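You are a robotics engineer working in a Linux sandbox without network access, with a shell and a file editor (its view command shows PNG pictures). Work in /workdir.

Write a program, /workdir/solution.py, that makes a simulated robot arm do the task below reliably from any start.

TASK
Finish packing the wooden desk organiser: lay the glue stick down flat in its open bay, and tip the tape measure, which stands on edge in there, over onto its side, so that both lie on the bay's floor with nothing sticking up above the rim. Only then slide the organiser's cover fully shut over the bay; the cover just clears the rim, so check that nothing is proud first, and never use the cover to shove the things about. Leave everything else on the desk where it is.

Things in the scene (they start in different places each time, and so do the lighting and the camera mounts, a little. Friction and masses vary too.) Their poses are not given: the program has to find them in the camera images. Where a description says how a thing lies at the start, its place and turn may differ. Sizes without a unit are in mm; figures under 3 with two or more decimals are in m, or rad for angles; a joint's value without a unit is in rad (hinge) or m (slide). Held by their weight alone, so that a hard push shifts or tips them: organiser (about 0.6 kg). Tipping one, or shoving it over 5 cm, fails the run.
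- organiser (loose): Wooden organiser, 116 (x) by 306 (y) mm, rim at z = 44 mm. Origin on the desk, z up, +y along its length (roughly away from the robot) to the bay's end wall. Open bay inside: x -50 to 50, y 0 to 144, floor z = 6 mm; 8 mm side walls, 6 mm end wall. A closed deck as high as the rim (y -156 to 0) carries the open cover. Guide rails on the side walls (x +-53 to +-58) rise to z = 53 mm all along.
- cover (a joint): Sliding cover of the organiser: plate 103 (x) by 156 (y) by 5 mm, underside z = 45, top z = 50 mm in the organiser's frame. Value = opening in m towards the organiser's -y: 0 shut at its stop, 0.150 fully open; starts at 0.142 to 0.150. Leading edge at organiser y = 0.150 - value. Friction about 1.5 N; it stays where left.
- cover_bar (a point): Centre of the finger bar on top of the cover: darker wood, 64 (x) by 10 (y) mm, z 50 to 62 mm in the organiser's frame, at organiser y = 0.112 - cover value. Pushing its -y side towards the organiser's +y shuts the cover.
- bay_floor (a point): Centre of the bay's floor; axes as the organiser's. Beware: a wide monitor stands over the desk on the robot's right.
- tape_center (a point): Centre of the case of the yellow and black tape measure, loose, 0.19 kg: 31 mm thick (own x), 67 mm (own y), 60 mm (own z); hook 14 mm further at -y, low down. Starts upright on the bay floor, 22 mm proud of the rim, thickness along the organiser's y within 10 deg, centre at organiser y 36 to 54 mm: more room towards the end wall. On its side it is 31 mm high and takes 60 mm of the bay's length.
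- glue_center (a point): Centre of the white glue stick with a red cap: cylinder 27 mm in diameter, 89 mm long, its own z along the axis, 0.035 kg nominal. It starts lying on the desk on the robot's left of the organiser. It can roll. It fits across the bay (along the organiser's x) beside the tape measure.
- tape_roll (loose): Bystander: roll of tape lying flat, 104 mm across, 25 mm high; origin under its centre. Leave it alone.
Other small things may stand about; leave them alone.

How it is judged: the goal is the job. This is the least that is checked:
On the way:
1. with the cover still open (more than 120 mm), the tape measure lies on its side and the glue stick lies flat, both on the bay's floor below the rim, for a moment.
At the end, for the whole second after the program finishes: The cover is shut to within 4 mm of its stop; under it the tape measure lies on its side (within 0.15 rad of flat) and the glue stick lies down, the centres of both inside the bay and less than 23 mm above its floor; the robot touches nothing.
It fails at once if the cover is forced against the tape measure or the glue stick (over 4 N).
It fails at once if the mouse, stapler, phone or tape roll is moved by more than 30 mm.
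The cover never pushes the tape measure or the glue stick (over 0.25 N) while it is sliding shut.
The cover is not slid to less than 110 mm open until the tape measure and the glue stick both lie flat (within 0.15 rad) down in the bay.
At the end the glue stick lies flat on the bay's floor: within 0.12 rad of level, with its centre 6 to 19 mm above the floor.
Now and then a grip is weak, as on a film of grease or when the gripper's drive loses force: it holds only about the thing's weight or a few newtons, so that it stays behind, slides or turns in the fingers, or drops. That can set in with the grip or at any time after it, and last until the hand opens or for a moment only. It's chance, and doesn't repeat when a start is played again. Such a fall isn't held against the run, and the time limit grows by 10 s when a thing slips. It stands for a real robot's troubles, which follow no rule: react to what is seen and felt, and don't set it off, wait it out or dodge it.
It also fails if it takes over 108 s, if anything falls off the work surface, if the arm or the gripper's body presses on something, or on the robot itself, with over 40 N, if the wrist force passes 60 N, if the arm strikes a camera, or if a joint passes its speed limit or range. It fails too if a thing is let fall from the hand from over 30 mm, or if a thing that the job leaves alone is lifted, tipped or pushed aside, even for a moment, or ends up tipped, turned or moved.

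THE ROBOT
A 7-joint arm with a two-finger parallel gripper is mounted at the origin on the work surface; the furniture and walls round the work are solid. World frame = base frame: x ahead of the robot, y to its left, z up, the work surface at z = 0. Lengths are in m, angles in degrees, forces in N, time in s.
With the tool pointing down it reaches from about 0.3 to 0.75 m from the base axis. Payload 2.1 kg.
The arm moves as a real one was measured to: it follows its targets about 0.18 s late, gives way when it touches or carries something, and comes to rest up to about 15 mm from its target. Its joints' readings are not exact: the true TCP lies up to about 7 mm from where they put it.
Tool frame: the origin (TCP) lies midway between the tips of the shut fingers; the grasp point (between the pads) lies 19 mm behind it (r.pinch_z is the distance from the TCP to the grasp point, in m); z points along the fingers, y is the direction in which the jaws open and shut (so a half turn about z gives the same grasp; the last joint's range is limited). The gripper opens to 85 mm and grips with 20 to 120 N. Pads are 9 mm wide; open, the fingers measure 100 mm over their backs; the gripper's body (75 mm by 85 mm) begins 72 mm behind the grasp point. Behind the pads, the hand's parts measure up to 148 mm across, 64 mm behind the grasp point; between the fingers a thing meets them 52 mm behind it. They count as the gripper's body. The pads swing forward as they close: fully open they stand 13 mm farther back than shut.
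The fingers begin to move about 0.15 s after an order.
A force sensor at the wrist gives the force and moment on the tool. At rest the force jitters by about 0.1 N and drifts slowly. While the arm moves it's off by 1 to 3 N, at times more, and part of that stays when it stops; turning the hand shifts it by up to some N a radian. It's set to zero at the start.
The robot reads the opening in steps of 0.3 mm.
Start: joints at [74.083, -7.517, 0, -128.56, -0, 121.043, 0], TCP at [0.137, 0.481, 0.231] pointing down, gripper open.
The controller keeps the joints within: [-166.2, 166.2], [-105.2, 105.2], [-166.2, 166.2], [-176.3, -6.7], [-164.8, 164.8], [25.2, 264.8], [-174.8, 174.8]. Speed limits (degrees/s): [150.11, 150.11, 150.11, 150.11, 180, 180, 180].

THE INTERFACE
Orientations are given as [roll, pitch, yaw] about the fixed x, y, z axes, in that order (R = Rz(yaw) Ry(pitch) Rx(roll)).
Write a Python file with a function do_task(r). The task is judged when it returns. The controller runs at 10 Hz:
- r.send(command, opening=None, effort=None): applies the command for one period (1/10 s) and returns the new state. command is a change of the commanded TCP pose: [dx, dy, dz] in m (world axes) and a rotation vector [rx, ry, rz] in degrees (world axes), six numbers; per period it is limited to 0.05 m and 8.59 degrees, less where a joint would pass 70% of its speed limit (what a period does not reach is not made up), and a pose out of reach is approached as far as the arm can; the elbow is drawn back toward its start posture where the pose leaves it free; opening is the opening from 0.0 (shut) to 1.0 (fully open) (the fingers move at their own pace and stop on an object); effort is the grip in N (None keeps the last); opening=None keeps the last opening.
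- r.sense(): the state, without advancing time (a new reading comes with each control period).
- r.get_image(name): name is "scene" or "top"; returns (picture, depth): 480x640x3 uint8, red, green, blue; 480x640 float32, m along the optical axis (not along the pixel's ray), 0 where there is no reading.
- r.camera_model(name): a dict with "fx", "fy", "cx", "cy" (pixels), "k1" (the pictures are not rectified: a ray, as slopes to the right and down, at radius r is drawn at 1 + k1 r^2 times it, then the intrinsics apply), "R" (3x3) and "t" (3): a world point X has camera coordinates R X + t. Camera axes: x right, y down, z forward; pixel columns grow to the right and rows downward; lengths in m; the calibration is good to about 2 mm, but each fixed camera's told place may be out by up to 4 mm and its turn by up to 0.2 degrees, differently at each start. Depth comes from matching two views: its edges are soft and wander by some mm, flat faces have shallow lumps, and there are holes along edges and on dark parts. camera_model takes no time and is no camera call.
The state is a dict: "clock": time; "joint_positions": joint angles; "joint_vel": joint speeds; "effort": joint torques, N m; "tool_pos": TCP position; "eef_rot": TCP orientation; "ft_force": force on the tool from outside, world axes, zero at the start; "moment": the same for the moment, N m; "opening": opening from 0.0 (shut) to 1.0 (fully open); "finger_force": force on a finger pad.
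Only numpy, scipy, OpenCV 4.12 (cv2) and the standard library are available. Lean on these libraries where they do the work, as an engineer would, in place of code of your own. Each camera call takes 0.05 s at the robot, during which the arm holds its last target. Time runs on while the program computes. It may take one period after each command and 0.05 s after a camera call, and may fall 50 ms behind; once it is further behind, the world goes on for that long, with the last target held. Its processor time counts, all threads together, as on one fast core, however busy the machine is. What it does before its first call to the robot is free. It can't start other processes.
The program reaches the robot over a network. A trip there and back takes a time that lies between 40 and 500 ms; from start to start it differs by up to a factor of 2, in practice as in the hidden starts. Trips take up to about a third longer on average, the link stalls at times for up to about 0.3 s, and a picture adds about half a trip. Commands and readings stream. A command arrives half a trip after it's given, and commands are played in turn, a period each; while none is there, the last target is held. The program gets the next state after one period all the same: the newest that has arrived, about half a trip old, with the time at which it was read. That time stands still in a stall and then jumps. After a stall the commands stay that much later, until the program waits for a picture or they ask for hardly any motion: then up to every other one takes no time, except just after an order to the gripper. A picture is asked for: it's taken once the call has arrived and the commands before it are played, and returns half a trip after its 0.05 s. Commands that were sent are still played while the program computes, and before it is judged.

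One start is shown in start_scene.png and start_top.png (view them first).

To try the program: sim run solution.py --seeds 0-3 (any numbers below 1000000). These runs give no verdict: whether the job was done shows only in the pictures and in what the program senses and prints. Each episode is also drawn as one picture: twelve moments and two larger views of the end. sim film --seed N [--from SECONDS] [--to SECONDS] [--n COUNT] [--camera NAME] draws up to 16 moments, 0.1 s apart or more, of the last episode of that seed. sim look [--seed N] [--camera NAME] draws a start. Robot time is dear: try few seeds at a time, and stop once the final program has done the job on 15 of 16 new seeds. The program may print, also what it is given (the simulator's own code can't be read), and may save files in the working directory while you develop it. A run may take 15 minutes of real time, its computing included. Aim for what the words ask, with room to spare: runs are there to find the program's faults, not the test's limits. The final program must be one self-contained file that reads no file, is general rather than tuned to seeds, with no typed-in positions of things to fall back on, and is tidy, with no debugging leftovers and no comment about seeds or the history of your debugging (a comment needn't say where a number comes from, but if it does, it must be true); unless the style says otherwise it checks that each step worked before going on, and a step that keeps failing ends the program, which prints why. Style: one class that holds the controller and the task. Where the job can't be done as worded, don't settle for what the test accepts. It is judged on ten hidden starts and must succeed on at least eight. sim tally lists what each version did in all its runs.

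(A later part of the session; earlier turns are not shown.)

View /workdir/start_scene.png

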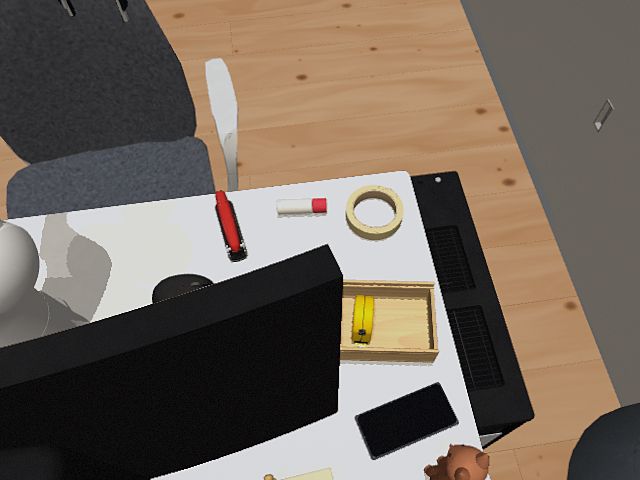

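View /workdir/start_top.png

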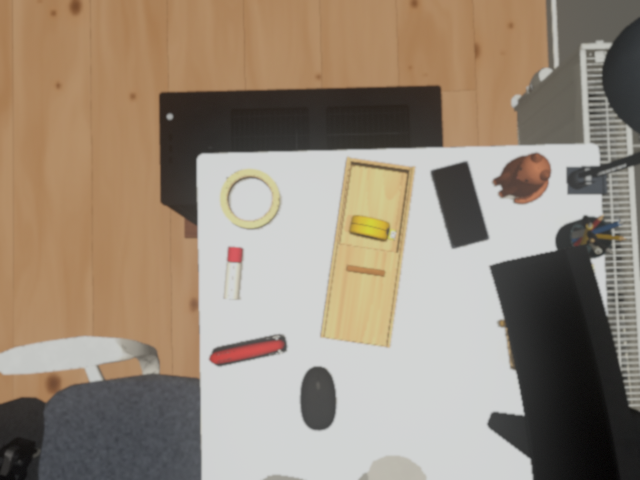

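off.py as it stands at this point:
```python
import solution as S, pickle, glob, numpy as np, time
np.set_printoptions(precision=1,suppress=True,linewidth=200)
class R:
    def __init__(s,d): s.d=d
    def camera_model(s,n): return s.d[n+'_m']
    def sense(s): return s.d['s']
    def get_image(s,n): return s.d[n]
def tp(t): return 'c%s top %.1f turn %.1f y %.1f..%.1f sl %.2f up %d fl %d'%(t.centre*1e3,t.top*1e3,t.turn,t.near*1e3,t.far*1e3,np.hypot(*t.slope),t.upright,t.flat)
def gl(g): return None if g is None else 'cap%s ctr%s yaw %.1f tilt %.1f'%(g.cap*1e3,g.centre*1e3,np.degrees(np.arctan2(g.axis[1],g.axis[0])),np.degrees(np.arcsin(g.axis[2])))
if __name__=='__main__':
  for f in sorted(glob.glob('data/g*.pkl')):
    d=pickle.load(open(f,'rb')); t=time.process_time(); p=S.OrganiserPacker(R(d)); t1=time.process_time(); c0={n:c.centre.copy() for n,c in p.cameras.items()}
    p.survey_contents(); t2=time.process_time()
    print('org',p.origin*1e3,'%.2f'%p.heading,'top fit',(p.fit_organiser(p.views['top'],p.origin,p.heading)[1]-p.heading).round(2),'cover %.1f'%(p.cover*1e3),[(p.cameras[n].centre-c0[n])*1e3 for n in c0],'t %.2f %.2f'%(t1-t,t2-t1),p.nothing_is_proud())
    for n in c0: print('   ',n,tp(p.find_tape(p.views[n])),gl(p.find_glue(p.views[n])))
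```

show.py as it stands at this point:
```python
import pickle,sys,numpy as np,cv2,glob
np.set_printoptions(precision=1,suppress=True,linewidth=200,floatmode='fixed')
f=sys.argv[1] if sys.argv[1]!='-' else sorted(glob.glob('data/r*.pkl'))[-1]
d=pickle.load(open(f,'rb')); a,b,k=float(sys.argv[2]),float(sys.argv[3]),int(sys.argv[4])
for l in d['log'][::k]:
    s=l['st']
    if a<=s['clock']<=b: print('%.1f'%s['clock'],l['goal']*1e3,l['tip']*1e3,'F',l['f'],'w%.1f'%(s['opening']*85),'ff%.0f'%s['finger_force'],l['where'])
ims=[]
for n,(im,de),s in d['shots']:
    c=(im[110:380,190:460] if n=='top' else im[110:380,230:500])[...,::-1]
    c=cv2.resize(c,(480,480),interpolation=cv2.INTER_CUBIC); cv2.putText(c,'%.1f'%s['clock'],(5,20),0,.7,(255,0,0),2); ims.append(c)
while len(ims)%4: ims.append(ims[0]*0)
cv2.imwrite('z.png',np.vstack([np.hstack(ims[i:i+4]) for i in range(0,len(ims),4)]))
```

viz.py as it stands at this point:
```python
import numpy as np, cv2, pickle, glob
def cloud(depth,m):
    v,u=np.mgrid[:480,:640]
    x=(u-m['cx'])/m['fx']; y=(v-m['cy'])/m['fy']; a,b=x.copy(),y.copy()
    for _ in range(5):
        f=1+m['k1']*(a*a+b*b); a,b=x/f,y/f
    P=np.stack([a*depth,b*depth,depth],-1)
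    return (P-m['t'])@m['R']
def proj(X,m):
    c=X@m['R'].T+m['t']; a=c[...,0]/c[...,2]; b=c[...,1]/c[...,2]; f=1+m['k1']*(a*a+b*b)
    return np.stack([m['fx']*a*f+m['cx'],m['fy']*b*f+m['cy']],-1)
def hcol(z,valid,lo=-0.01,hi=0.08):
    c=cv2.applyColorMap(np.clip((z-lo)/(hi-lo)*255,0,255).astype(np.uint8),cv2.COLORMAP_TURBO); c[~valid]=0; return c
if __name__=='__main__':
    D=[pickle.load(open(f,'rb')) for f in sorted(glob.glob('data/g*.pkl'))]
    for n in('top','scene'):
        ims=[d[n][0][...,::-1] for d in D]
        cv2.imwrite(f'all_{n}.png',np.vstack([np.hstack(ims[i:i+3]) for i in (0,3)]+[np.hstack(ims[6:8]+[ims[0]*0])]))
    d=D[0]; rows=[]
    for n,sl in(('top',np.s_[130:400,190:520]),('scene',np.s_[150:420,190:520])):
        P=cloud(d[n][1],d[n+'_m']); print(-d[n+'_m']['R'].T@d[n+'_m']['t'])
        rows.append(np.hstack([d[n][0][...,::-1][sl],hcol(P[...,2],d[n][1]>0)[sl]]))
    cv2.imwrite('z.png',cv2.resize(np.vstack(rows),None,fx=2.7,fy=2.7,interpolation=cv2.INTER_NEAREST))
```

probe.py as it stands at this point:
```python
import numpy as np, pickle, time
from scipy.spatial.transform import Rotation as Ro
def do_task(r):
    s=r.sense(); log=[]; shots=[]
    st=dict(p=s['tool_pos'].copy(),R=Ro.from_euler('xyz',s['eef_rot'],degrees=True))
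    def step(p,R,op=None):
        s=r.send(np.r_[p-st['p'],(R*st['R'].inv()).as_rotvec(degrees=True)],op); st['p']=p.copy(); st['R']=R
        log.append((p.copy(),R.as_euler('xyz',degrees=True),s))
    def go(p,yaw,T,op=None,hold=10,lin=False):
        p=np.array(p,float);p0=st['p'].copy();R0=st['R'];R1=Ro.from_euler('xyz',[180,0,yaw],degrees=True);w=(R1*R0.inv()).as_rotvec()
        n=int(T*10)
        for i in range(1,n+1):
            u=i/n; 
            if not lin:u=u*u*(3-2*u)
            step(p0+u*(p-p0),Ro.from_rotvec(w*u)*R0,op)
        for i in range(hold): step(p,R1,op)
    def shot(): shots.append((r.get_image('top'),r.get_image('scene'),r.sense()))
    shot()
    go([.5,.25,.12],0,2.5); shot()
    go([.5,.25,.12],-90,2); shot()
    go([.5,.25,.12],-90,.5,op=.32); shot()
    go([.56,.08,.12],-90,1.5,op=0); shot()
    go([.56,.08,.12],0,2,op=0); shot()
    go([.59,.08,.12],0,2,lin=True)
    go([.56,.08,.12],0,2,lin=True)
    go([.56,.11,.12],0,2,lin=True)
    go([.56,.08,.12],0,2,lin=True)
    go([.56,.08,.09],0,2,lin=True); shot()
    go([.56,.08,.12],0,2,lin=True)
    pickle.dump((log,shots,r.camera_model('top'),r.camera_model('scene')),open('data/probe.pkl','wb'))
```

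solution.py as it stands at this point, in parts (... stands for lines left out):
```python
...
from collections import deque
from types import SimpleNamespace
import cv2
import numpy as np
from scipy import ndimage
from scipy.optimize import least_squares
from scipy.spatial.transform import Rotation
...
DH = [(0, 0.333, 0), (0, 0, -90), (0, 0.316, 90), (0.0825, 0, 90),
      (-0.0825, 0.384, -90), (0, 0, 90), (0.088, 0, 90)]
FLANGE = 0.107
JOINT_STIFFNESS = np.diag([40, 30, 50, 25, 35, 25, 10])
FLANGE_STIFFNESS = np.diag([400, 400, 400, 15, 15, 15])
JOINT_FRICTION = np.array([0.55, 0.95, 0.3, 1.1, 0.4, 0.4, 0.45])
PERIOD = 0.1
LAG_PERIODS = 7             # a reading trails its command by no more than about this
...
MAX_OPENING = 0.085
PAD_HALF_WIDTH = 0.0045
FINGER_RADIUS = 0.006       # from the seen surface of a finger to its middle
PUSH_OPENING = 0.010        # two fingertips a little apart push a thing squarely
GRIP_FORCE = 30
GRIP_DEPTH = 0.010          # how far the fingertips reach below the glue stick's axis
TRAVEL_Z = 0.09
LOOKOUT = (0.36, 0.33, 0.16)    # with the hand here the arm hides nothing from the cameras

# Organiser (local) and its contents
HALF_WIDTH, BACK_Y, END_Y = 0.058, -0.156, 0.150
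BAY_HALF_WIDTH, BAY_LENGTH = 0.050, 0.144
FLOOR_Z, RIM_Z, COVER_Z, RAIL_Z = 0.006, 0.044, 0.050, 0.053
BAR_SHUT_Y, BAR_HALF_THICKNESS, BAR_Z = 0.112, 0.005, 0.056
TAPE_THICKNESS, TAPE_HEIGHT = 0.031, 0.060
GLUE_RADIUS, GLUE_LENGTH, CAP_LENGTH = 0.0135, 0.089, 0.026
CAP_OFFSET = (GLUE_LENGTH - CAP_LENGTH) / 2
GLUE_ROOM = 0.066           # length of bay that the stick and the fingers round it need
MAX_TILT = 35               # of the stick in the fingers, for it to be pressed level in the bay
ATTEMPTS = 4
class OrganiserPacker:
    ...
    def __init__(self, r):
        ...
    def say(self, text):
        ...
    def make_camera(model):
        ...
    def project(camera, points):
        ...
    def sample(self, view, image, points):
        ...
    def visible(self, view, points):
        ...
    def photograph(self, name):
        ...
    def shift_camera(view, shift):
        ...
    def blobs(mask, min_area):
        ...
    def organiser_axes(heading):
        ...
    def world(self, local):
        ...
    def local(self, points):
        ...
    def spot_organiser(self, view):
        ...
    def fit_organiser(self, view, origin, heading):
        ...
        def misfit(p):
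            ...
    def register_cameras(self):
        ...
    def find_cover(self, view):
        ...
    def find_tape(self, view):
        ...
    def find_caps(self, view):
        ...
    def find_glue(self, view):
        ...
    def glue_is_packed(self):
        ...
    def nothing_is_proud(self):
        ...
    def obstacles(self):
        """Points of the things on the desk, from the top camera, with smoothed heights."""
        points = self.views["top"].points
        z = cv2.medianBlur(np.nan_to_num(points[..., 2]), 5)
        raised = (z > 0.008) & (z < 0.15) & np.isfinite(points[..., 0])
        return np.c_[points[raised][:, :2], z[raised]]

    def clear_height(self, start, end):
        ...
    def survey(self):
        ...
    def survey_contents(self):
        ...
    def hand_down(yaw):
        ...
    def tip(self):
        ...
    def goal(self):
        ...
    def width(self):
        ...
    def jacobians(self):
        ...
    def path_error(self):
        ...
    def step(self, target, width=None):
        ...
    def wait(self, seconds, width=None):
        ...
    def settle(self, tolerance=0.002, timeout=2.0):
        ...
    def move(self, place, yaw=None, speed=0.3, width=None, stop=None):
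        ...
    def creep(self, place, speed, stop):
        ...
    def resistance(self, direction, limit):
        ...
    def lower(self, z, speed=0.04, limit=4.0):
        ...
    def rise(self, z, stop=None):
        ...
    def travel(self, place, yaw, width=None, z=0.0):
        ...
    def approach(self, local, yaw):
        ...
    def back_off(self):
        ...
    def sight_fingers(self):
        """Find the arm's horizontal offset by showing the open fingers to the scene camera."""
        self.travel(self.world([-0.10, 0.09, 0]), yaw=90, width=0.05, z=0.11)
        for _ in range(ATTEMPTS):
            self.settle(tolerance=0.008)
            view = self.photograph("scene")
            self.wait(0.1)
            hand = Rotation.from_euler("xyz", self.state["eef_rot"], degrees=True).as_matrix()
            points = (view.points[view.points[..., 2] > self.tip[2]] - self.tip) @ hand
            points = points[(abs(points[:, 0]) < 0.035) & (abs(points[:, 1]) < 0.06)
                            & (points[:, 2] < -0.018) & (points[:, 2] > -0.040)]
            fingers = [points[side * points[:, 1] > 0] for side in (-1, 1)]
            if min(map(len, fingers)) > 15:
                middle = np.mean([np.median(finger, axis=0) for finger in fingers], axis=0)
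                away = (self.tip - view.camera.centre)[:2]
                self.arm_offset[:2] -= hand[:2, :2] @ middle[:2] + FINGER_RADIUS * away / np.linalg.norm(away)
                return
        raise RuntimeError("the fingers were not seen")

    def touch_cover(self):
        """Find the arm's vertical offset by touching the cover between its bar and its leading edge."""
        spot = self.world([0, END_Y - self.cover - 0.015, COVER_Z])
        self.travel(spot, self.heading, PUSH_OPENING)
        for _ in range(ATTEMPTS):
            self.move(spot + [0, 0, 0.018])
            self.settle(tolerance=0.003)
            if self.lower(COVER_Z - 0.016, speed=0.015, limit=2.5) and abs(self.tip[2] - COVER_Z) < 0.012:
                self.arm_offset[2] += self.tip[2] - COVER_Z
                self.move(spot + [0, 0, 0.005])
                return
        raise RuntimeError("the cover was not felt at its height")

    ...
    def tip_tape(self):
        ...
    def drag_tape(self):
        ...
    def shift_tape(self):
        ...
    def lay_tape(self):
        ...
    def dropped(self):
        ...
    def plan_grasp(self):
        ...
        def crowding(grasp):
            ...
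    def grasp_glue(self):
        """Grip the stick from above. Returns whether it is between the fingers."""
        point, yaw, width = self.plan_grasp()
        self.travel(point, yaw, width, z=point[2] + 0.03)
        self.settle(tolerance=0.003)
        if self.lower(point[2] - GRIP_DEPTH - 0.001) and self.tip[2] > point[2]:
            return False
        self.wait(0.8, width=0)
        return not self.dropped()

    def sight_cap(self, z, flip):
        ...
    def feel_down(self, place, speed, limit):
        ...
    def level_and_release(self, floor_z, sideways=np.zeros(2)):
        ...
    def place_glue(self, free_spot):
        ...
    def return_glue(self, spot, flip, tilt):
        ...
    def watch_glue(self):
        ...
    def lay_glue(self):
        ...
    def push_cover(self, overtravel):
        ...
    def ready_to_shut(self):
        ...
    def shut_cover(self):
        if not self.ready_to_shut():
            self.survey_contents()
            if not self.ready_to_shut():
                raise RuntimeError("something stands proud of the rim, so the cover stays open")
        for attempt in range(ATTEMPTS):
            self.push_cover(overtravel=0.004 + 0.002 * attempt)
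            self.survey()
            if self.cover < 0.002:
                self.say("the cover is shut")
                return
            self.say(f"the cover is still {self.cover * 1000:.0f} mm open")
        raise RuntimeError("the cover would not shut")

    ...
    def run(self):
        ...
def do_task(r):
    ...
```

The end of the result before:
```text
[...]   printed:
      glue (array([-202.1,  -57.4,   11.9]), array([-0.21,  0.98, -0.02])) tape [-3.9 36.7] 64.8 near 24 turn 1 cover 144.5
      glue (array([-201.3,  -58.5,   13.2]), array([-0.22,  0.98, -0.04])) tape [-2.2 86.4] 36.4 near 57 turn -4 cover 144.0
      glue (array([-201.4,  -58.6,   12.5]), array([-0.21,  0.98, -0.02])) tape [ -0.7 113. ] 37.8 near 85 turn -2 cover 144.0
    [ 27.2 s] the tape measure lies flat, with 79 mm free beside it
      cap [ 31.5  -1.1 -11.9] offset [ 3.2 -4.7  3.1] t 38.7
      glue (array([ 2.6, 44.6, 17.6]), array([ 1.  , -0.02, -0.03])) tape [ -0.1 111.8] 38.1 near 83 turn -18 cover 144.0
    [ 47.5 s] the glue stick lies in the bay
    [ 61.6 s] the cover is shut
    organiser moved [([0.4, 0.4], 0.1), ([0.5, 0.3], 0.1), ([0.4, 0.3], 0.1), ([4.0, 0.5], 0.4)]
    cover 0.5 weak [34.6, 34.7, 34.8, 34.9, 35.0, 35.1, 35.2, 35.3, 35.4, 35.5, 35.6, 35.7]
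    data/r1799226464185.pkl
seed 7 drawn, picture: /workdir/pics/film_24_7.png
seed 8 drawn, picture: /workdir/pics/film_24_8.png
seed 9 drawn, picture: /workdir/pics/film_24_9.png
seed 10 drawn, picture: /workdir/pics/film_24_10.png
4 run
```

```bash
cd /workdir; cat > ends.py <<'E'
from off import *
import sys,cv2
for f in sorted(glob.glob('data/r*.pkl'))[int(sys.argv[1]):]:
    d=pickle.load(open(f,'rb')); sh=d['shots']
    tops=[s for s in sh if s[0]=='top']; sc=[s for s in sh if s[0]=='scene']
    if len(tops)<4: continue
    dd=dict(top=tops[0][1],scene=sc[0][1],top_m=d['top_m'],scene_m=d['scene_m'],s=sh[0][2])
    p=S.OrganiserPacker(R(dd)); p.survey_contents()
    dd['top']=tops[-2][1]; dd['scene']=sc[-2][1]; v=p.photograph('top'); p.photograph('scene'); g=p.find_glue(v)
    p.origin,p.heading=p.fit_organiser(v,p.origin,p.heading);p.cover=p.find_cover(v)
    c=p.local(g.centre); xs=np.arange(-.055,.055,.00025)
    def prof(im): return np.mean([p.sample(v,im,p.world([(x,c[1]+dy,.0235) for x in xs])) for dy in(-.004,0,.004)],0)
    r_,g_,b_=[prof(v.rgb[...,i].copy()) for i in range(3)]
    red=g_/r_; lev=(red[(xs>0)].min()+.85)/2; m=xs[red<lev]
    wh=b_/r_; m2=xs[wh>(np.median(wh[(xs>-.03)&(xs<0)])+.55)/2]
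    cnt=[]
    for view in p.views.values():
        zz=cv2.medianBlur(np.nan_to_num(view.points[...,2]),5); x,y,z=np.moveaxis(p.local(view.points),-1,0)
        ins=(abs(x)<.042)&(z<.12)&(y>.15-p.cover+.008)&(y<.136); cnt.append(np.sort(zz[ins])[-16]*1e3)
    print(f[-9:],'est x %.1f'%(c[0]*1e3),'white end %.1f cap %.1f..%.1f'%(m2.min()*1e3,m.min()*1e3,m.max()*1e3),'heading %.0f y %.0f'%(p.heading,p.origin[1]*1e3),'16th highest',np.array(cnt))
E
python3 ends.py 0; python3 show.py data/r1799226478851.pkl 25 49 3;  python3 show.py data/r1799226509437.pkl 21.5 25 1
```

View /workdir/z.png

```text
84287.pkl est x 2.0 white end -44.2 cap 21.3..47.0 heading 13 y -7 16th highest [37.6 37.4]
85501.pkl est x 2.2 white end -42.7 cap 22.5..46.5 heading 2 y 48 16th highest [37.5 38. ]
95350.pkl est x 2.2 white end -43.7 cap 21.5..47.3 heading -12 y 21 16th highest [38.7 38.1]
02551.pkl est x -4.0 white end -49.2 cap 16.0..39.8 heading 12 y -50 16th highest [38.6 37.9]
83125.pkl est x 1.8 white end -45.0 cap 20.8..47.3 heading -5 y -9 16th highest [37.1 37.7]
89452.pkl est x 0.5 white end -45.0 cap 20.3..45.0 heading -4 y -45 16th highest [39.3 37.9]
64185.pkl est x 2.6 white end -44.2 cap 21.5..47.3 heading -10 y -49 16th highest [38.2 37.8]
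67989.pkl est x 1.4 white end -43.7 cap 21.3..46.8 heading -11 y 55 16th highest [39.2 38.9]
78851.pkl est x 4.7 white end -41.7 cap 23.3..49.8 heading 8 y -12 16th highest [39.8 38.1]
09437.pkl est x 1.6 white end -44.5 cap 21.0..47.8 heading 8 y -70 16th highest [38.6 38.2]
25.0 [-174.9    8.0  125.0] [-62.0  54.0  96.1] F [ 0.0  1.4 -0.2] w10.2 ff0 survey/travel/move
25.3 [-269.9  -22.3  143.8] [-164.2   24.5  116.6] F [ 0.0  1.4 -0.5] w10.2 ff0 survey/travel/move
25.6 [-336.9  -43.7  157.0] [-255.1  -12.5  137.5] F [-1.7  0.5  0.9] w10.2 ff0 survey/travel/move
26.9 [-352.2  -48.1  160.6] [-349.4  -48.6  162.1] F [-0.6 -0.0 -0.1] w10.2 ff0 travel/rise/move
27.1 [-347.7  -47.7  162.3] [-348.6  -48.3  162.3] F [-0.5  0.1 -0.0] w10.2 ff0 grasp_glue/travel/move
27.5 [-299.8  -43.8  162.3] [-339.3  -44.7  161.5] F [-2.2 -0.4  0.8] w33.4 ff0 grasp_glue/travel/move
27.8 [-251.9  -39.8  162.3] [-292.2  -35.4  156.9] F [-1.3 -0.4 -0.4] w48.1 ff0 grasp_glue/travel/move
28.1 [-247.4  -39.4  162.3] [-250.2  -33.5  158.8] F [ 0.6 -0.5 -0.1] w48.1 ff0 lay_glue/grasp_glue/settle
28.4 [-247.4  -39.4  162.3] [-245.6  -35.6  159.5] F [-0.5 -0.3 -0.0] w48.1 ff0 lay_glue/grasp_glue/settle
28.7 [-247.4  -39.4  162.3] [-246.1  -36.7  159.4] F [-0.6 -0.0 -0.2] w48.1 ff0 lay_glue/grasp_glue/settle
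28.9 [-247.4  -39.4  162.3] [-248.0  -38.7  160.6] F [-0.4  0.1  0.1] w48.1 ff0 lay_glue/grasp_glue/settle
29.2 [-247.4  -39.4  162.3] [-249.6  -40.3  161.8] F [-0.3 -0.2 -0.0] w48.1 ff0 lay_glue/grasp_glue/settle
29.6 [-247.4  -39.4  154.3] [-249.7  -40.8  162.4] F [-0.7  0.1 -0.1] w48.1 ff0 grasp_glue/lower/creep
29.9 [-247.4  -39.4  142.3] [-248.5  -41.1  155.5] F [ 0.1 -0.3  0.3] w48.1 ff0 grasp_glue/lower/creep
30.2 [-247.4  -39.4  130.3] [-246.1  -40.3  142.9] F [-0.5 -0.1 -0.0] w48.1 ff0 grasp_glue/lower/creep
30.5 [-247.4  -39.4  118.3] [-245.0  -39.3  130.2] F [-0.8 -0.4 -0.0] w48.1 ff0 grasp_glue/lower/creep
30.8 [-247.4  -39.4  106.4] [-245.8  -39.2  119.0] F [-0.3  0.2 -0.3] w48.1 ff0 grasp_glue/lower/creep
31.0 [-247.4  -39.4   94.4] [-247.1  -39.5  109.0] F [-0.3 -0.5 -0.3] w48.1 ff0 grasp_glue/lower/creep
31.3 [-247.4  -39.4   82.4] [-248.1  -39.8   97.0] F [ 0.1 -0.2 -0.1] w48.1 ff0 grasp_glue/lower/creep
31.6 [-247.4  -39.4   70.4] [-248.1  -39.7   84.4] F [-0.9  0.3  0.1] w48.1 ff0 grasp_glue/lower/creep
32.0 [-247.4  -39.4   58.4] [-247.3  -39.5   71.2] F [-0.8  0.2 -0.3] w48.1 ff0 grasp_glue/lower/creep
32.2 [-247.4  -39.4   46.4] [-246.8  -39.4   60.0] F [-0.3  0.3  0.1] w48.1 ff0 grasp_glue/lower/creep
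32.6 [-247.4  -39.4   34.5] [-246.9  -39.5   47.4] F [-0.8  0.1 -0.4] w48.1 ff0 grasp_glue/lower/creep
32.8 [-247.4  -39.4   22.5] [-247.3  -39.7   36.7] F [-0.0  0.2 -0.3] w48.1 ff0 grasp_glue/lower/creep
33.2 [-247.4  -39.4   10.5] [-247.7  -39.8   24.4] F [-0.5  0.1 -0.1] w48.1 ff0 grasp_glue/lower/creep
33.4 [-247.4  -39.4    2.5] [-247.5  -40.2   13.3] F [-0.7 -0.4 -0.2] w48.1 ff0 grasp_glue/lower/creep
33.8 [-247.4  -39.4    2.5] [-247.0  -41.4    3.1] F [-0.2 -0.1 -0.1] w48.1 ff0 lay_glue/grasp_glue/wait
34.1 [-247.4  -39.4    2.5] [-246.8  -41.5    2.8] F [-0.2 -0.1 -0.0] w46.5 ff0 lay_glue/grasp_glue/wait
34.4 [-247.4  -39.4    2.5] [-247.6  -39.5    3.5] F [-0.4 -0.1 -0.4] w23.6 ff29 lay_glue/grasp_glue/wait
34.6 [-247.4  -39.4    6.8] [-247.8  -38.6    3.4] F [-0.7  0.1 -0.4] w23.6 ff29 sight_cap/rise/move
35.0 [-247.4  -39.4   57.2] [-247.5  -39.0    6.2] F [-0.6 -0.1 -1.5] w23.6 ff29 sight_cap/rise/move
35.2 [-247.4  -39.4  124.3] [-246.5  -39.2   45.8] F [-0.8 -0.7 -0.8] w23.6 ff29 sight_cap/rise/move
35.6 [-247.4  -39.4  157.8] [-245.2  -39.0  123.8] F [ 0.0  0.7 -0.0] w23.6 ff29 h/sight_cap/move
35.9 [-237.6  -35.9  157.8] [-245.3  -37.5  159.8] F [-0.3  0.1  0.5] w23.6 ff29 h/sight_cap/move
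36.1 [-211.5  -26.7  157.8] [-241.1  -36.3  160.8] F [-1.1 -0.3 -1.1] w23.6 ff29 h/sight_cap/move
36.5 [-174.3  -13.5  157.8] [-213.0  -26.7  160.6] F [-0.8 -0.5 -0.2] w23.6 ff29 h/sight_cap/move
36.8 [-131.1    1.8  157.8] [-175.2  -16.6  160.6] F [-0.3  1.4 -0.0] w23.6 ff29 h/sight_cap/move
37.1 [-87.1  17.4 157.8] [-132.7   -0.5  159.4] F [-0.1  0.8  0.3] w23.6 ff30 h/sight_cap/move
37.3 [-47.3  31.5 157.8] [-92.9  15.7 157.7] F [-1.6  0.6  0.1] w23.6 ff30 h/sight_cap/move
37.7 [-17.0  42.2 157.8] [-48.5  31.1 157.8] F [-1.7  0.5  0.4] w23.6 ff30 h/sight_cap/move
38.0 [ -1.2  47.8 157.8] [-20.5  40.8 157.6] F [-0.9  0.2 -0.7] w23.6 ff30 h/sight_cap/move
38.3 [ -0.0  48.2 157.8] [ -3.3  47.2 157.1] F [-0.6  0.7 -0.5] w23.6 ff30 h/sight_cap/settle
38.9 [ -0.0  48.2 157.8] [  0.3  48.1 157.0] F [-0.7  0.6 -0.5] w23.6 ff30 h/sight_cap/wait
39.2 [  0.4  47.0 157.8] [  0.3  48.1 157.0] F [-0.6  0.5 -0.3] w23.6 ff30 lay_glue/place_glue/move
39.5 [  1.6  43.7 157.8] [ -0.1  48.1 157.0] F [ 0.0  0.9 -0.8] w23.6 ff30 lay_glue/place_glue/move
39.8 [  1.7  43.3 157.8] [  0.5  46.0 157.1] F [-0.8 -0.1 -0.5] w23.6 ff30 lay_glue/place_glue/settle
40.1 [  1.7  43.3 157.8] [  0.9  44.9 157.5] F [-0.5  0.9 -0.6] w23.6 ff30 lay_glue/place_glue/settle
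40.4 [  1.7  43.3 157.8] [  0.8  44.8 157.4] F [-0.7  0.6 -0.4] w23.6 ff30 lay_glue/place_glue/settle
40.7 [  1.7  43.3 154.9] [  1.7  44.2 157.5] F [-0.8  0.5 -0.6] w23.6 ff30 place_glue/feel_down/creep
41.0 [  1.7  43.3 146.0] [  2.8  43.5 157.2] F [-0.9  0.8 -0.5] w23.6 ff30 place_glue/feel_down/creep
41.3 [  1.7  43.3 137.1] [  3.3  42.0 150.7] F [-0.8  0.5 -0.8] w23.6 ff30 place_glue/feel_down/creep
41.6 [  1.7  43.3 128.2] [  3.5  41.6 141.2] F [-0.5  0.7 -0.4] w23.6 ff30 place_glue/feel_down/creep
41.9 [  1.7  43.3 119.4] [  2.9  41.8 134.0] F [-0.3  0.9 -0.3] w23.6 ff30 place_glue/feel_down/creep
42.2 [  1.7  43.3 110.5] [  1.7  42.5 123.3] F [-0.6  0.3 -0.2] w23.6 ff30 place_glue/feel_down/creep
42.5 [  1.7  43.3 101.6] [  0.9  43.1 114.1] F [-0.3  0.3 -0.3] w23.6 ff30 place_glue/feel_down/creep
42.8 [ 1.7 43.3 92.7] [  0.7  43.5 106.6] F [-0.8  0.4 -0.1] w23.6 ff30 place_glue/feel_down/creep
43.1 [ 1.7 43.3 83.9] [ 1.2 43.6 96.6] F [-0.2  0.7 -0.3] w23.6 ff30 place_glue/feel_down/creep
43.4 [ 1.7 43.3 75.0] [ 1.9 43.5 87.7] F [-0.5  0.2 -0.8] w23.6 ff30 place_glue/feel_down/creep
43.7 [ 1.7 43.3 66.1] [ 2.3 43.3 78.1] F [-0.8  0.6 -0.3] w23.6 ff30 place_glue/feel_down/creep
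44.0 [ 1.7 43.3 57.2] [ 2.2 43.2 69.5] F [-1.2  0.6 -0.7] w23.6 ff30 place_glue/feel_down/creep
44.3 [ 1.7 43.3 48.4] [ 1.6 43.2 60.4] F [-0.7  0.8 -0.3] w23.6 ff30 place_glue/feel_down/creep
44.6 [ 1.7 43.3 39.5] [ 1.2 43.2 52.1] F [-0.7  1.1 -0.1] w23.6 ff30 place_glue/feel_down/creep
44.9 [ 1.7 43.3 30.6] [ 1.0 43.2 42.7] F [-0.7  0.1 -0.2] w23.6 ff30 place_glue/feel_down/creep
45.2 [ 1.7 43.3 21.7] [ 1.3 43.2 33.7] F [-0.3  0.5 -0.2] w23.6 ff30 place_glue/feel_down/creep
45.5 [ 1.7 43.3 12.9] [ 1.6 43.0 25.3] F [-0.5  0.4 -0.2] w23.6 ff30 place_glue/feel_down/creep
45.8 [ 1.7 43.3  4.0] [ 1.8 42.8 17.7] F [-0.7  0.6 -0.3] w23.6 ff30 place_glue/feel_down/creep
46.1 [ 1.7 43.3  4.0] [ 1.7 43.2  9.5] F [-0.8  0.1  2.8] w23.9 ff30 place_glue/feel_down/creep
46.4 [ 1.7 43.2  9.5] [ 1.7 43.6  9.5] F [-0.9  0.0  2.8] w23.9 ff30 place_glue/level_and_release/wait
46.7 [ 1.7 43.2  9.5] [ 1.7 43.5  9.6] F [-0.9  1.0  0.4] w23.9 ff30 place_glue/level_and_release/wait
47.0 [ 1.7 43.2 13.7] [ 1.6 42.8  9.3] F [-0.8  0.6  0.1] w35.0 ff0 travel/rise/move
47.3 [ 1.7 43.2 63.3] [ 1.5 42.3  9.9] F [-0.8  0.8 -0.4] w35.0 ff0 travel/rise/move
47.6 [  1.7  43.2 129.3] [ 1.0 41.7 29.9] F [-0.8  0.5 -1.9] w35.0 ff0 travel/rise/move
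47.9 [  1.7  43.2 162.3] [ -0.3  41.9 108.4] F [-1.3  1.2 -0.2] w35.0 ff0 survey/travel/move
48.2 [-27.5  35.7 162.3] [ -1.3  40.2 160.3] F [-1.0  0.3  1.2] w35.0 ff0 survey/travel/move
48.5 [-99.4  17.1 162.3] [-14.7  41.1 164.6] F [0.3 1.0 1.2] w35.0 ff0 survey/travel/move
48.8 [-190.8   -6.5  162.3] [-75.9  30.9 160.8] F [0.3 0.8 0.5] w35.0 ff0 survey/travel/move
21.6 [-320.9  -68.9   30.5] [-320.9  -69.2   42.6] F [ 0.6 -0.6 -0.3] w48.1 ff0 grasp_glue/lower/creep
21.7 [-320.9  -68.9   26.5] [-320.9  -69.2   38.9] F [-0.1 -0.6 -0.2] w48.1 ff0 grasp_glue/lower/creep
21.8 [-320.9  -68.9   22.5] [-320.9  -69.2   34.6] F [ 0.3 -0.4 -0.1] w48.1 ff0 grasp_glue/lower/creep
21.8 [-320.9  -68.9   18.5] [-320.9  -69.2   31.6] F [ 0.0 -0.1  0.3] w48.1 ff0 grasp_glue/lower/creep
22.0 [-320.9  -68.9   14.5] [-320.8  -69.2   26.6] F [ 0.3 -0.4  0.3] w48.1 ff0 grasp_glue/lower/creep
22.1 [-320.9  -68.9   10.5] [-320.8  -69.3   22.6] F [ 0.5 -0.2  0.2] w48.1 ff0 grasp_glue/lower/creep
22.2 [-320.9  -68.9    6.5] [-320.7  -69.4   19.0] F [ 0.3 -0.3  0.2] w48.1 ff0 grasp_glue/lower/creep
22.2 [-320.9  -68.9    2.5] [-320.6  -69.5   15.6] F [ 0.3 -0.5 -0.5] w48.1 ff0 grasp_glue/lower/creep
22.4 [-320.9  -68.9    2.5] [-320.4  -69.7   11.3] F [ 0.4 -0.4 -0.0] w48.1 ff0 grasp_glue/lower/creep
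22.5 [-320.9  -68.9    2.5] [-320.3  -69.9    7.1] F [ 0.5 -0.1 -0.0] w48.1 ff0 grasp_glue/lower/creep
22.6 [-320.9  -68.9    2.5] [-320.0  -70.6    3.8] F [ 0.3 -0.2 -0.4] w48.1 ff0 grasp_glue/lower/creep
22.7 [-320.9  -68.9    2.5] [-319.9  -71.1    2.5] F [ 0.5 -0.3 -0.4] w48.1 ff0 lay_glue/grasp_glue/wait
22.8 [-320.9  -68.9    2.5] [-319.9  -71.2    2.4] F [ 0.4 -0.3 -0.1] w48.1 ff0 lay_glue/grasp_glue/wait
22.9 [-320.9  -68.9    2.5] [-320.0  -71.2    2.4] F [ 0.5 -0.3 -0.1] w48.1 ff0 lay_glue/grasp_glue/wait
23.0 [-320.9  -68.9    2.5] [-320.3  -70.9    2.6] F [ 0.3 -0.4 -0.6] w41.9 ff0 lay_glue/grasp_glue/wait
23.0 [-320.9  -68.9    2.5] [-320.8  -70.1    3.0] F [ 0.3 -0.6 -0.0] w29.8 ff0 lay_glue/grasp_glue/wait
23.2 [-320.9  -68.9    2.5] [-321.7  -68.7    3.6] F [ 0.4 -0.5 -0.4] w23.9 ff29 lay_glue/grasp_glue/wait
23.2 [-320.9  -68.9    2.5] [-321.8  -68.5    3.5] F [ 0.2 -0.5 -0.5] w23.9 ff29 lay_glue/grasp_glue/wait
23.4 [-320.9  -68.9    2.5] [-321.9  -68.1    3.6] F [ 0.2 -0.4 -0.5] w25.2 ff9 lay_glue/grasp_glue/wait
23.5 [-320.9  -68.9    2.5] [-321.8  -68.1    3.4] F [ 0.1 -0.4 -0.3] w25.2 ff6 sight_cap/rise/move
23.6 [-320.9  -68.9    6.9] [-321.8  -68.0    3.4] F [ 0.1 -0.3 -0.1] w25.2 ff6 sight_cap/rise/move
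23.7 [-320.9  -68.9   18.6] [-321.7  -68.0    3.4] F [ 0.2 -0.4 -0.2] w25.2 ff6 sight_cap/rise/move
23.8 [-320.9  -68.9   35.2] [-321.6  -68.2    3.7] F [ 0.2 -0.3 -1.3] w25.2 ff6 sight_cap/rise/move
23.9 [-320.9  -68.9   54.1] [-321.1  -68.9    7.5] F [ 0.6 -0.2 -1.6] w25.2 ff6 sight_cap/rise/move
24.0 [-320.9  -68.9   73.1] [-320.6  -69.1   16.3] F [ 0.6 -0.3 -2.0] w25.2 ff6 sight_cap/rise/move
24.1 [-320.9  -68.9   89.6] [-320.1  -68.9   31.7] F [ 0.2 -0.1 -1.5] w25.2 ff6 sight_cap/rise/move
24.2 [-320.9  -68.9  101.3] [-319.4  -68.7   52.8] F [ 0.4 -0.6 -0.5] w25.2 ff3 sight_cap/rise/move
24.2 [-320.9  -68.9  105.8] [-318.9  -68.5   70.0] F [-0.1 -0.3 -0.5] w9.5 ff0 h/sight_cap/move
24.4 [-319.3  -68.4  105.8] [-318.2  -68.6   91.1] F [ 0.6 -0.4 -0.0] w0.0 ff0 travel/rise/move
24.4 [-319.3  -68.4  109.1] [-317.7  -69.1  101.4] F [ 0.3 -0.2  0.5] w0.0 ff0 travel/rise/move
24.6 [-319.3  -68.4  117.4] [-317.3  -69.6  107.9] F [ 0.3 -0.1  0.3] w0.0 ff0 travel/rise/move
24.7 [-319.3  -68.4  128.1] [-317.0  -70.0  109.2] F [ 0.6 -0.7 -0.3] w0.0 ff0 travel/rise/move
24.7 [-319.3  -68.4  138.9] [-317.0  -69.8  110.2] F [ 0.3 -0.6 -0.8] w0.0 ff0 travel/rise/move
24.9 [-319.3  -68.4  147.1] [-317.8  -67.2  116.7] F [-0.3  0.2 -1.2] w0.0 ff0 travel/rise/move
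24.9 [-319.3  -68.4  150.4] [-318.3  -65.1  125.9] F [-0.0 -0.4 -0.5] w0.0 ff0 survey/travel/move
```

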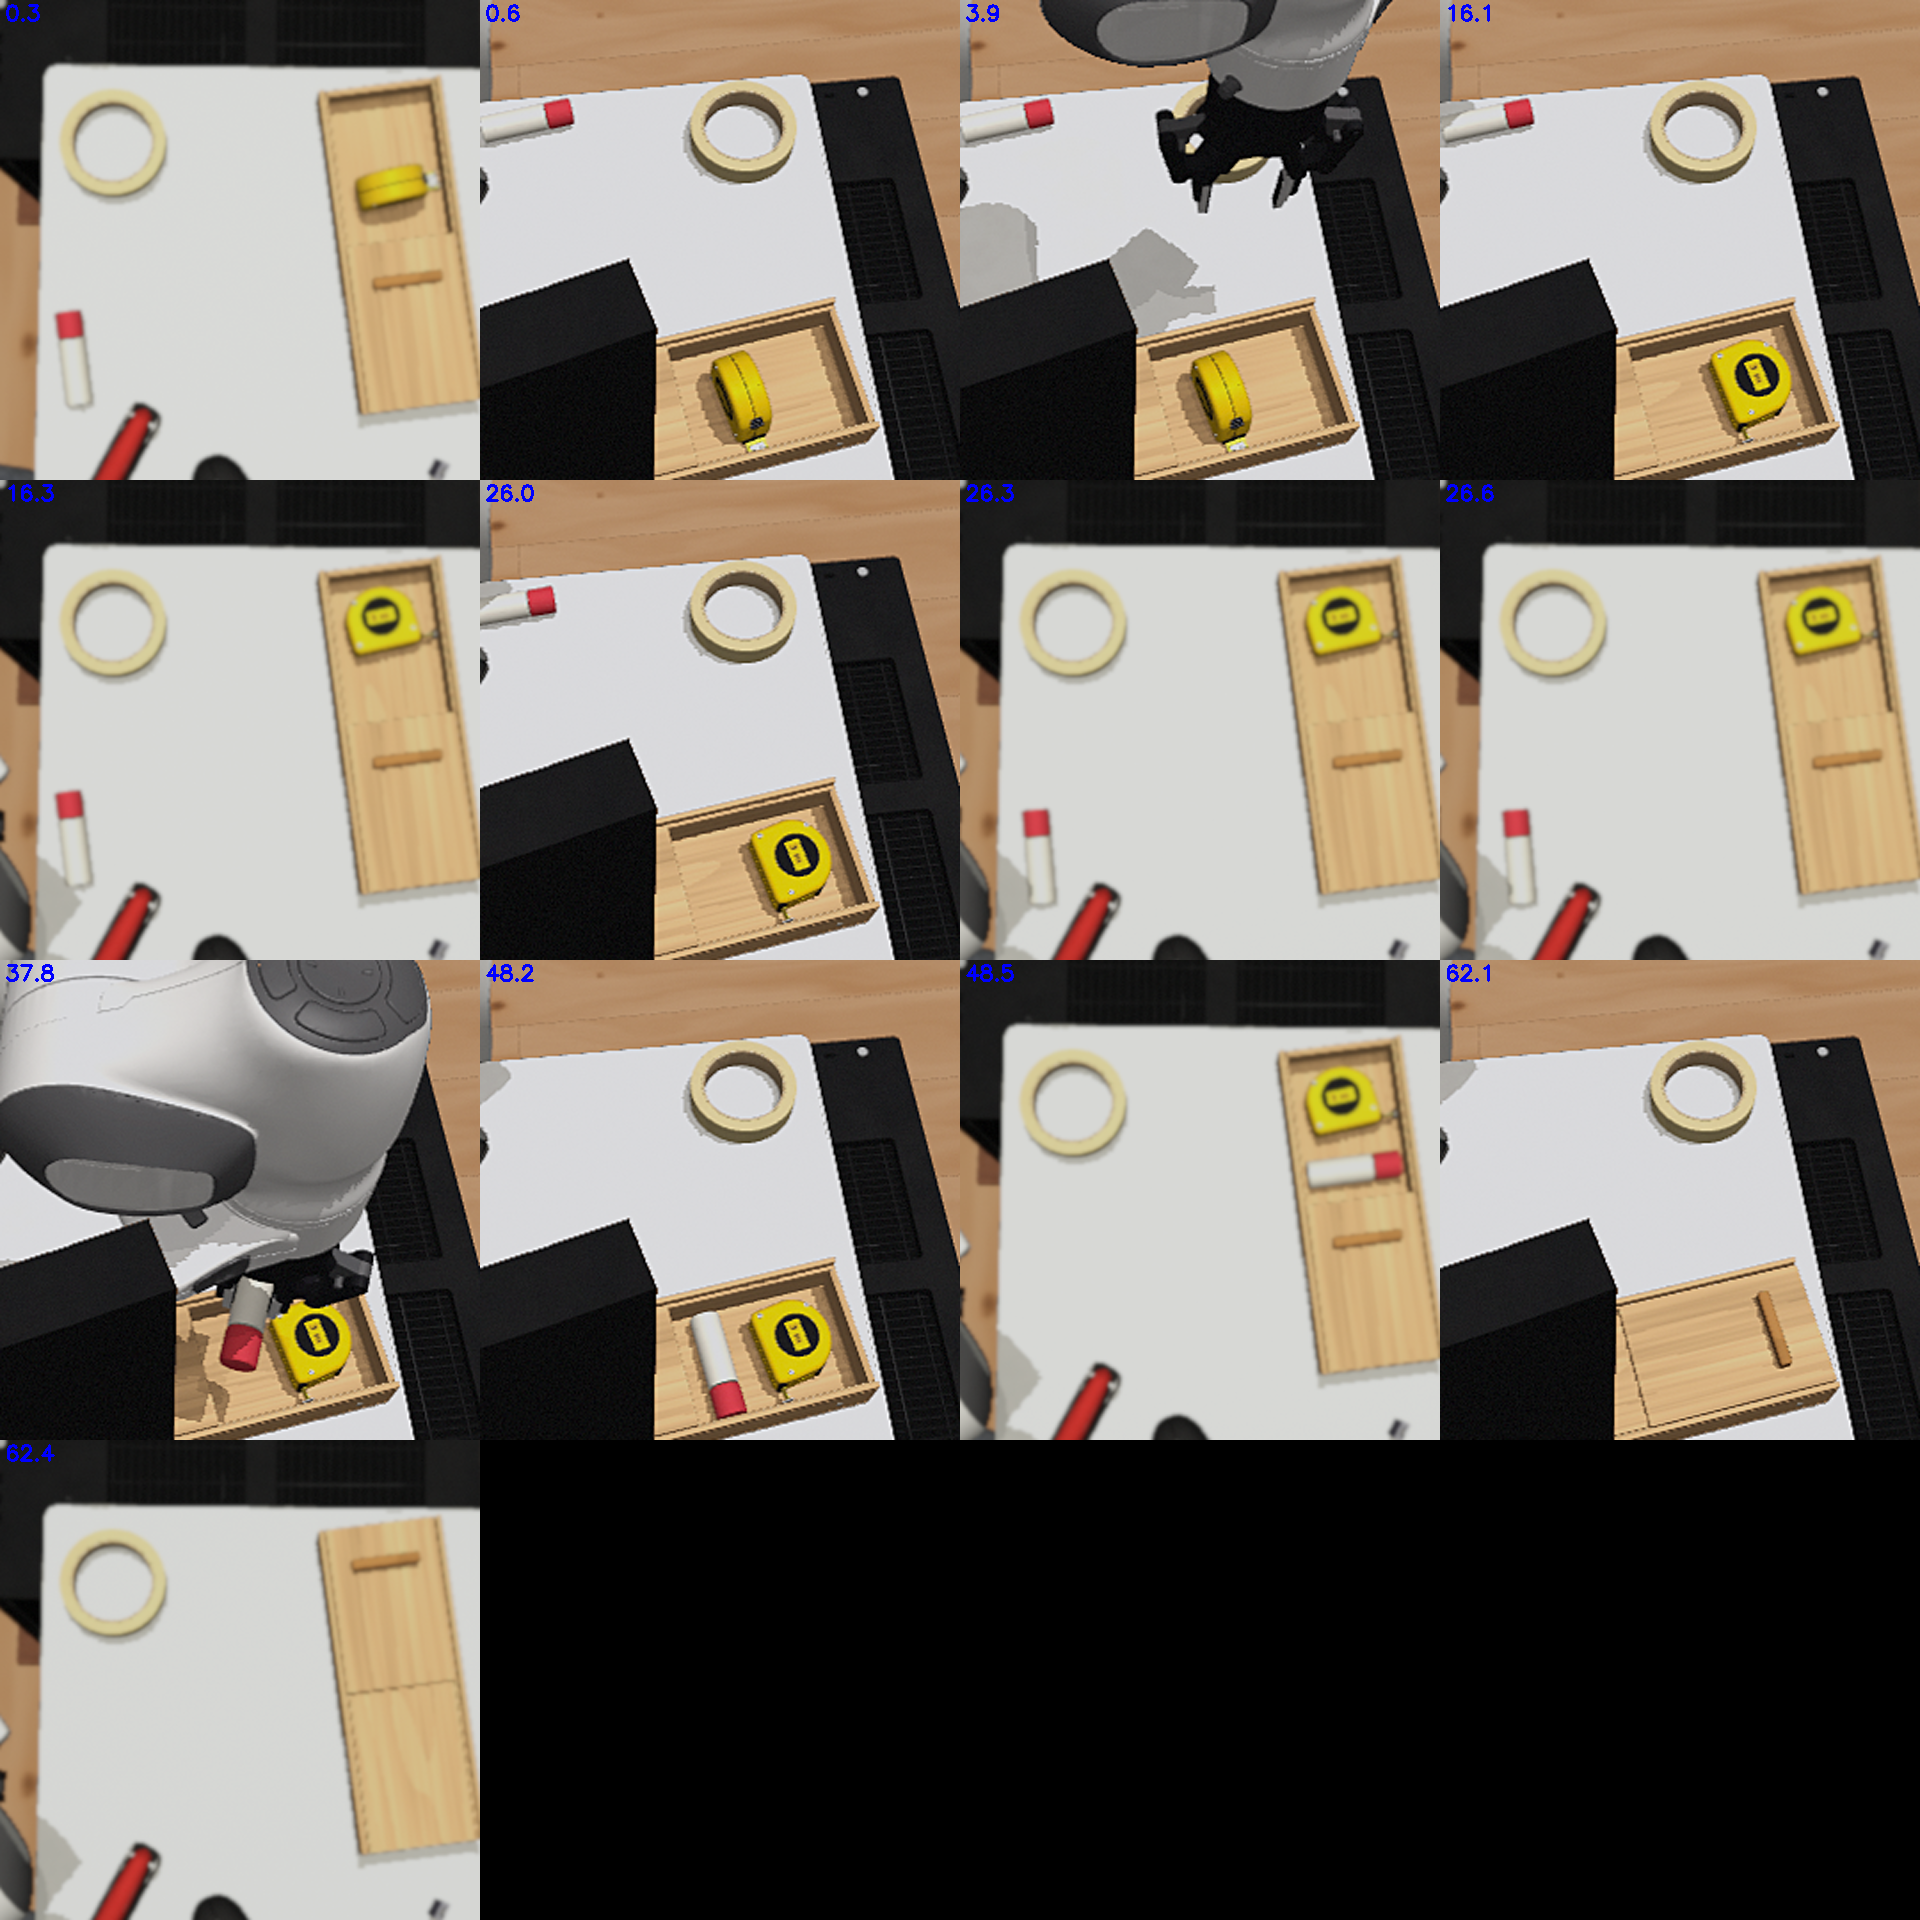

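```bash
cd /workdir; python3 - <<'E'
s=open('solution.py').read()
def rep(a,b):
    global s
    assert s.count(a)==1,a
    s=s.replace(a,b)
rep('''        raised = (z > 0.008) & (z < 0.15) & np.isfinite(points[..., 0])
''','''        by_arm_or_monitor = cv2.dilate(z, np.ones((21, 21))) > 0.18     # their soft edges are no obstacles
        raised = (z > 0.008) & ~by_arm_or_monitor & np.isfinite(points[..., 0])
''')
rep("LOOKOUT = (0.36, 0.33, 0.16)","LOOKOUT = (0.34, 0.37, 0.15)")
rep('''        self.wait(0.8, width=0)
        return not self.dropped()
''','''        for _ in range(ATTEMPTS):
            self.wait(0.9, width=0)
            if self.dropped():
                return False
            if self.state["finger_force"] > GRIP_FORCE / 2:
                return True
            self.say("the grip feels weak: gripping again")
            self.wait(0.6, width=width)
        return False
''')
rep("Returns whether it is between the fingers.","Returns whether it is held firmly.")
rep("overtravel=0.004 + 0.002","overtravel=0.003 + 0.002")
open('solution.py','w').write(s)
from off import *
from scipy.spatial import cKDTree
import cv2
for f in sorted(glob.glob('data/r*.pkl'))[-4:]:
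    d=pickle.load(open(f,'rb')); sh=d['shots']
    tops=[s for s in sh if s[0]=='top']; sc=[s for s in sh if s[0]=='scene']
    dd=dict(top=tops[0][1],scene=sc[0][1],top_m=d['top_m'],scene_m=d['scene_m'],s=sh[0][2])
    p=S.OrganiserPacker(R(dd)); p.survey_contents()
    v=p.views['top']; P=v.points; ok=(cv2.erode(v.value,np.ones((3,3)))<50)&(P[...,2]>.1)&(P[...,1]<-.1)&(P[...,0]>.25)&(P[...,0]<.5)
    M=P[ok]; 
    print('monitor',[(z,np.percentile(M[abs(M[:,2]-z)<.03][:,1],99.5).round(3),np.percentile(M[abs(M[:,2]-z)<.03][:,0],99).round(3)) for z in(.2,.3,.4,.5,.56) if (abs(M[:,2]-z)<.03).sum()>5])
    o=[]
    for t in tops:
        dd['top']=t[1]; p.photograph('top'); o.append([round(p.clear_height(np.array(S.LOOKOUT),x)*1e3) for x in (p.glue.centre,p.world([0,.04,0]))])
    print(o)
d=pickle.load(open('data/probe.pkl','rb'));from viz import cloud
for k in(1,5):
  t,sc,s=d[1][k]; P=cloud(sc[1],d[3])-s['tool_pos']; P=P[(sc[1]>0)&(cv2.erode(sc[0][...,1],np.ones((3,3)))>70)]
  for z in np.arange(.18,.46,.04):
    q=P[(abs(P[:,2]-z)<.02)&(np.hypot(P[:,0],P[:,1])<.16)]
    if len(q)>20: print('z %.2f r %.3f ymin %.3f'%(z,np.percentile(np.hypot(q[:,0],q[:,1]),99),np.percentile(q[:,1],.5)))
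E
```

```text
monitor [(0.2, np.float32(-0.182), np.float32(0.42)), (0.3, np.float32(-0.18), np.float32(0.42)), (0.4, np.float32(-0.179), np.float32(0.421)), (0.5, np.float32(-0.18), np.float32(0.421)), (0.56, np.float32(-0.181), np.float32(0.42))]
[[75, 90], [75, 81], [75, 82], [75, 81], [75, 75]]
monitor [(0.2, np.float32(-0.185), np.float32(0.45)), (0.3, np.float32(-0.182), np.float32(0.42)), (0.4, np.float32(-0.183), np.float32(0.419)), (0.5, np.float32(-0.183), np.float32(0.419)), (0.56, np.float32(-0.184), np.float32(0.419))]
[[75, 90], [75, 81], [75, 83], [75, 81], [75, 77]]
monitor [(0.2, np.float32(-0.182), np.float32(0.425)), (0.3, np.float32(-0.18), np.float32(0.422)), (0.4, np.float32(-0.18), np.float32(0.421)), (0.5, np.float32(-0.179), np.float32(0.422)), (0.56, np.float32(-0.18), np.float32(0.425))]
[[75, 87], [75, 77], [75, 75], [75, 75], [75, 75]]
monitor [(0.2, np.float32(-0.18), np.float32(0.449)), (0.3, np.float32(-0.179), np.float32(0.419)), (0.4, np.float32(-0.178), np.float32(0.416)), (0.5, np.float32(-0.179), np.float32(0.417)), (0.56, np.float32(-0.179), np.float32(0.416))]
[[75, 89], [75, 76], [75, 75], [75, 75], [75, 76], [75, 75]]
z 0.18 r 0.131 ymin -0.075
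z 0.22 r 0.090 ymin -0.083
z 0.26 r 0.107 ymin -0.086
z 0.30 r 0.138 ymin -0.093
z 0.18 r 0.150 ymin -0.075
z 0.22 r 0.089 ymin -0.084
z 0.26 r 0.134 ymin -0.068
z 0.30 r 0.156 ymin -0.070
z 0.34 r 0.153 ymin -0.065
z 0.38 r 0.062 ymin -0.045
```

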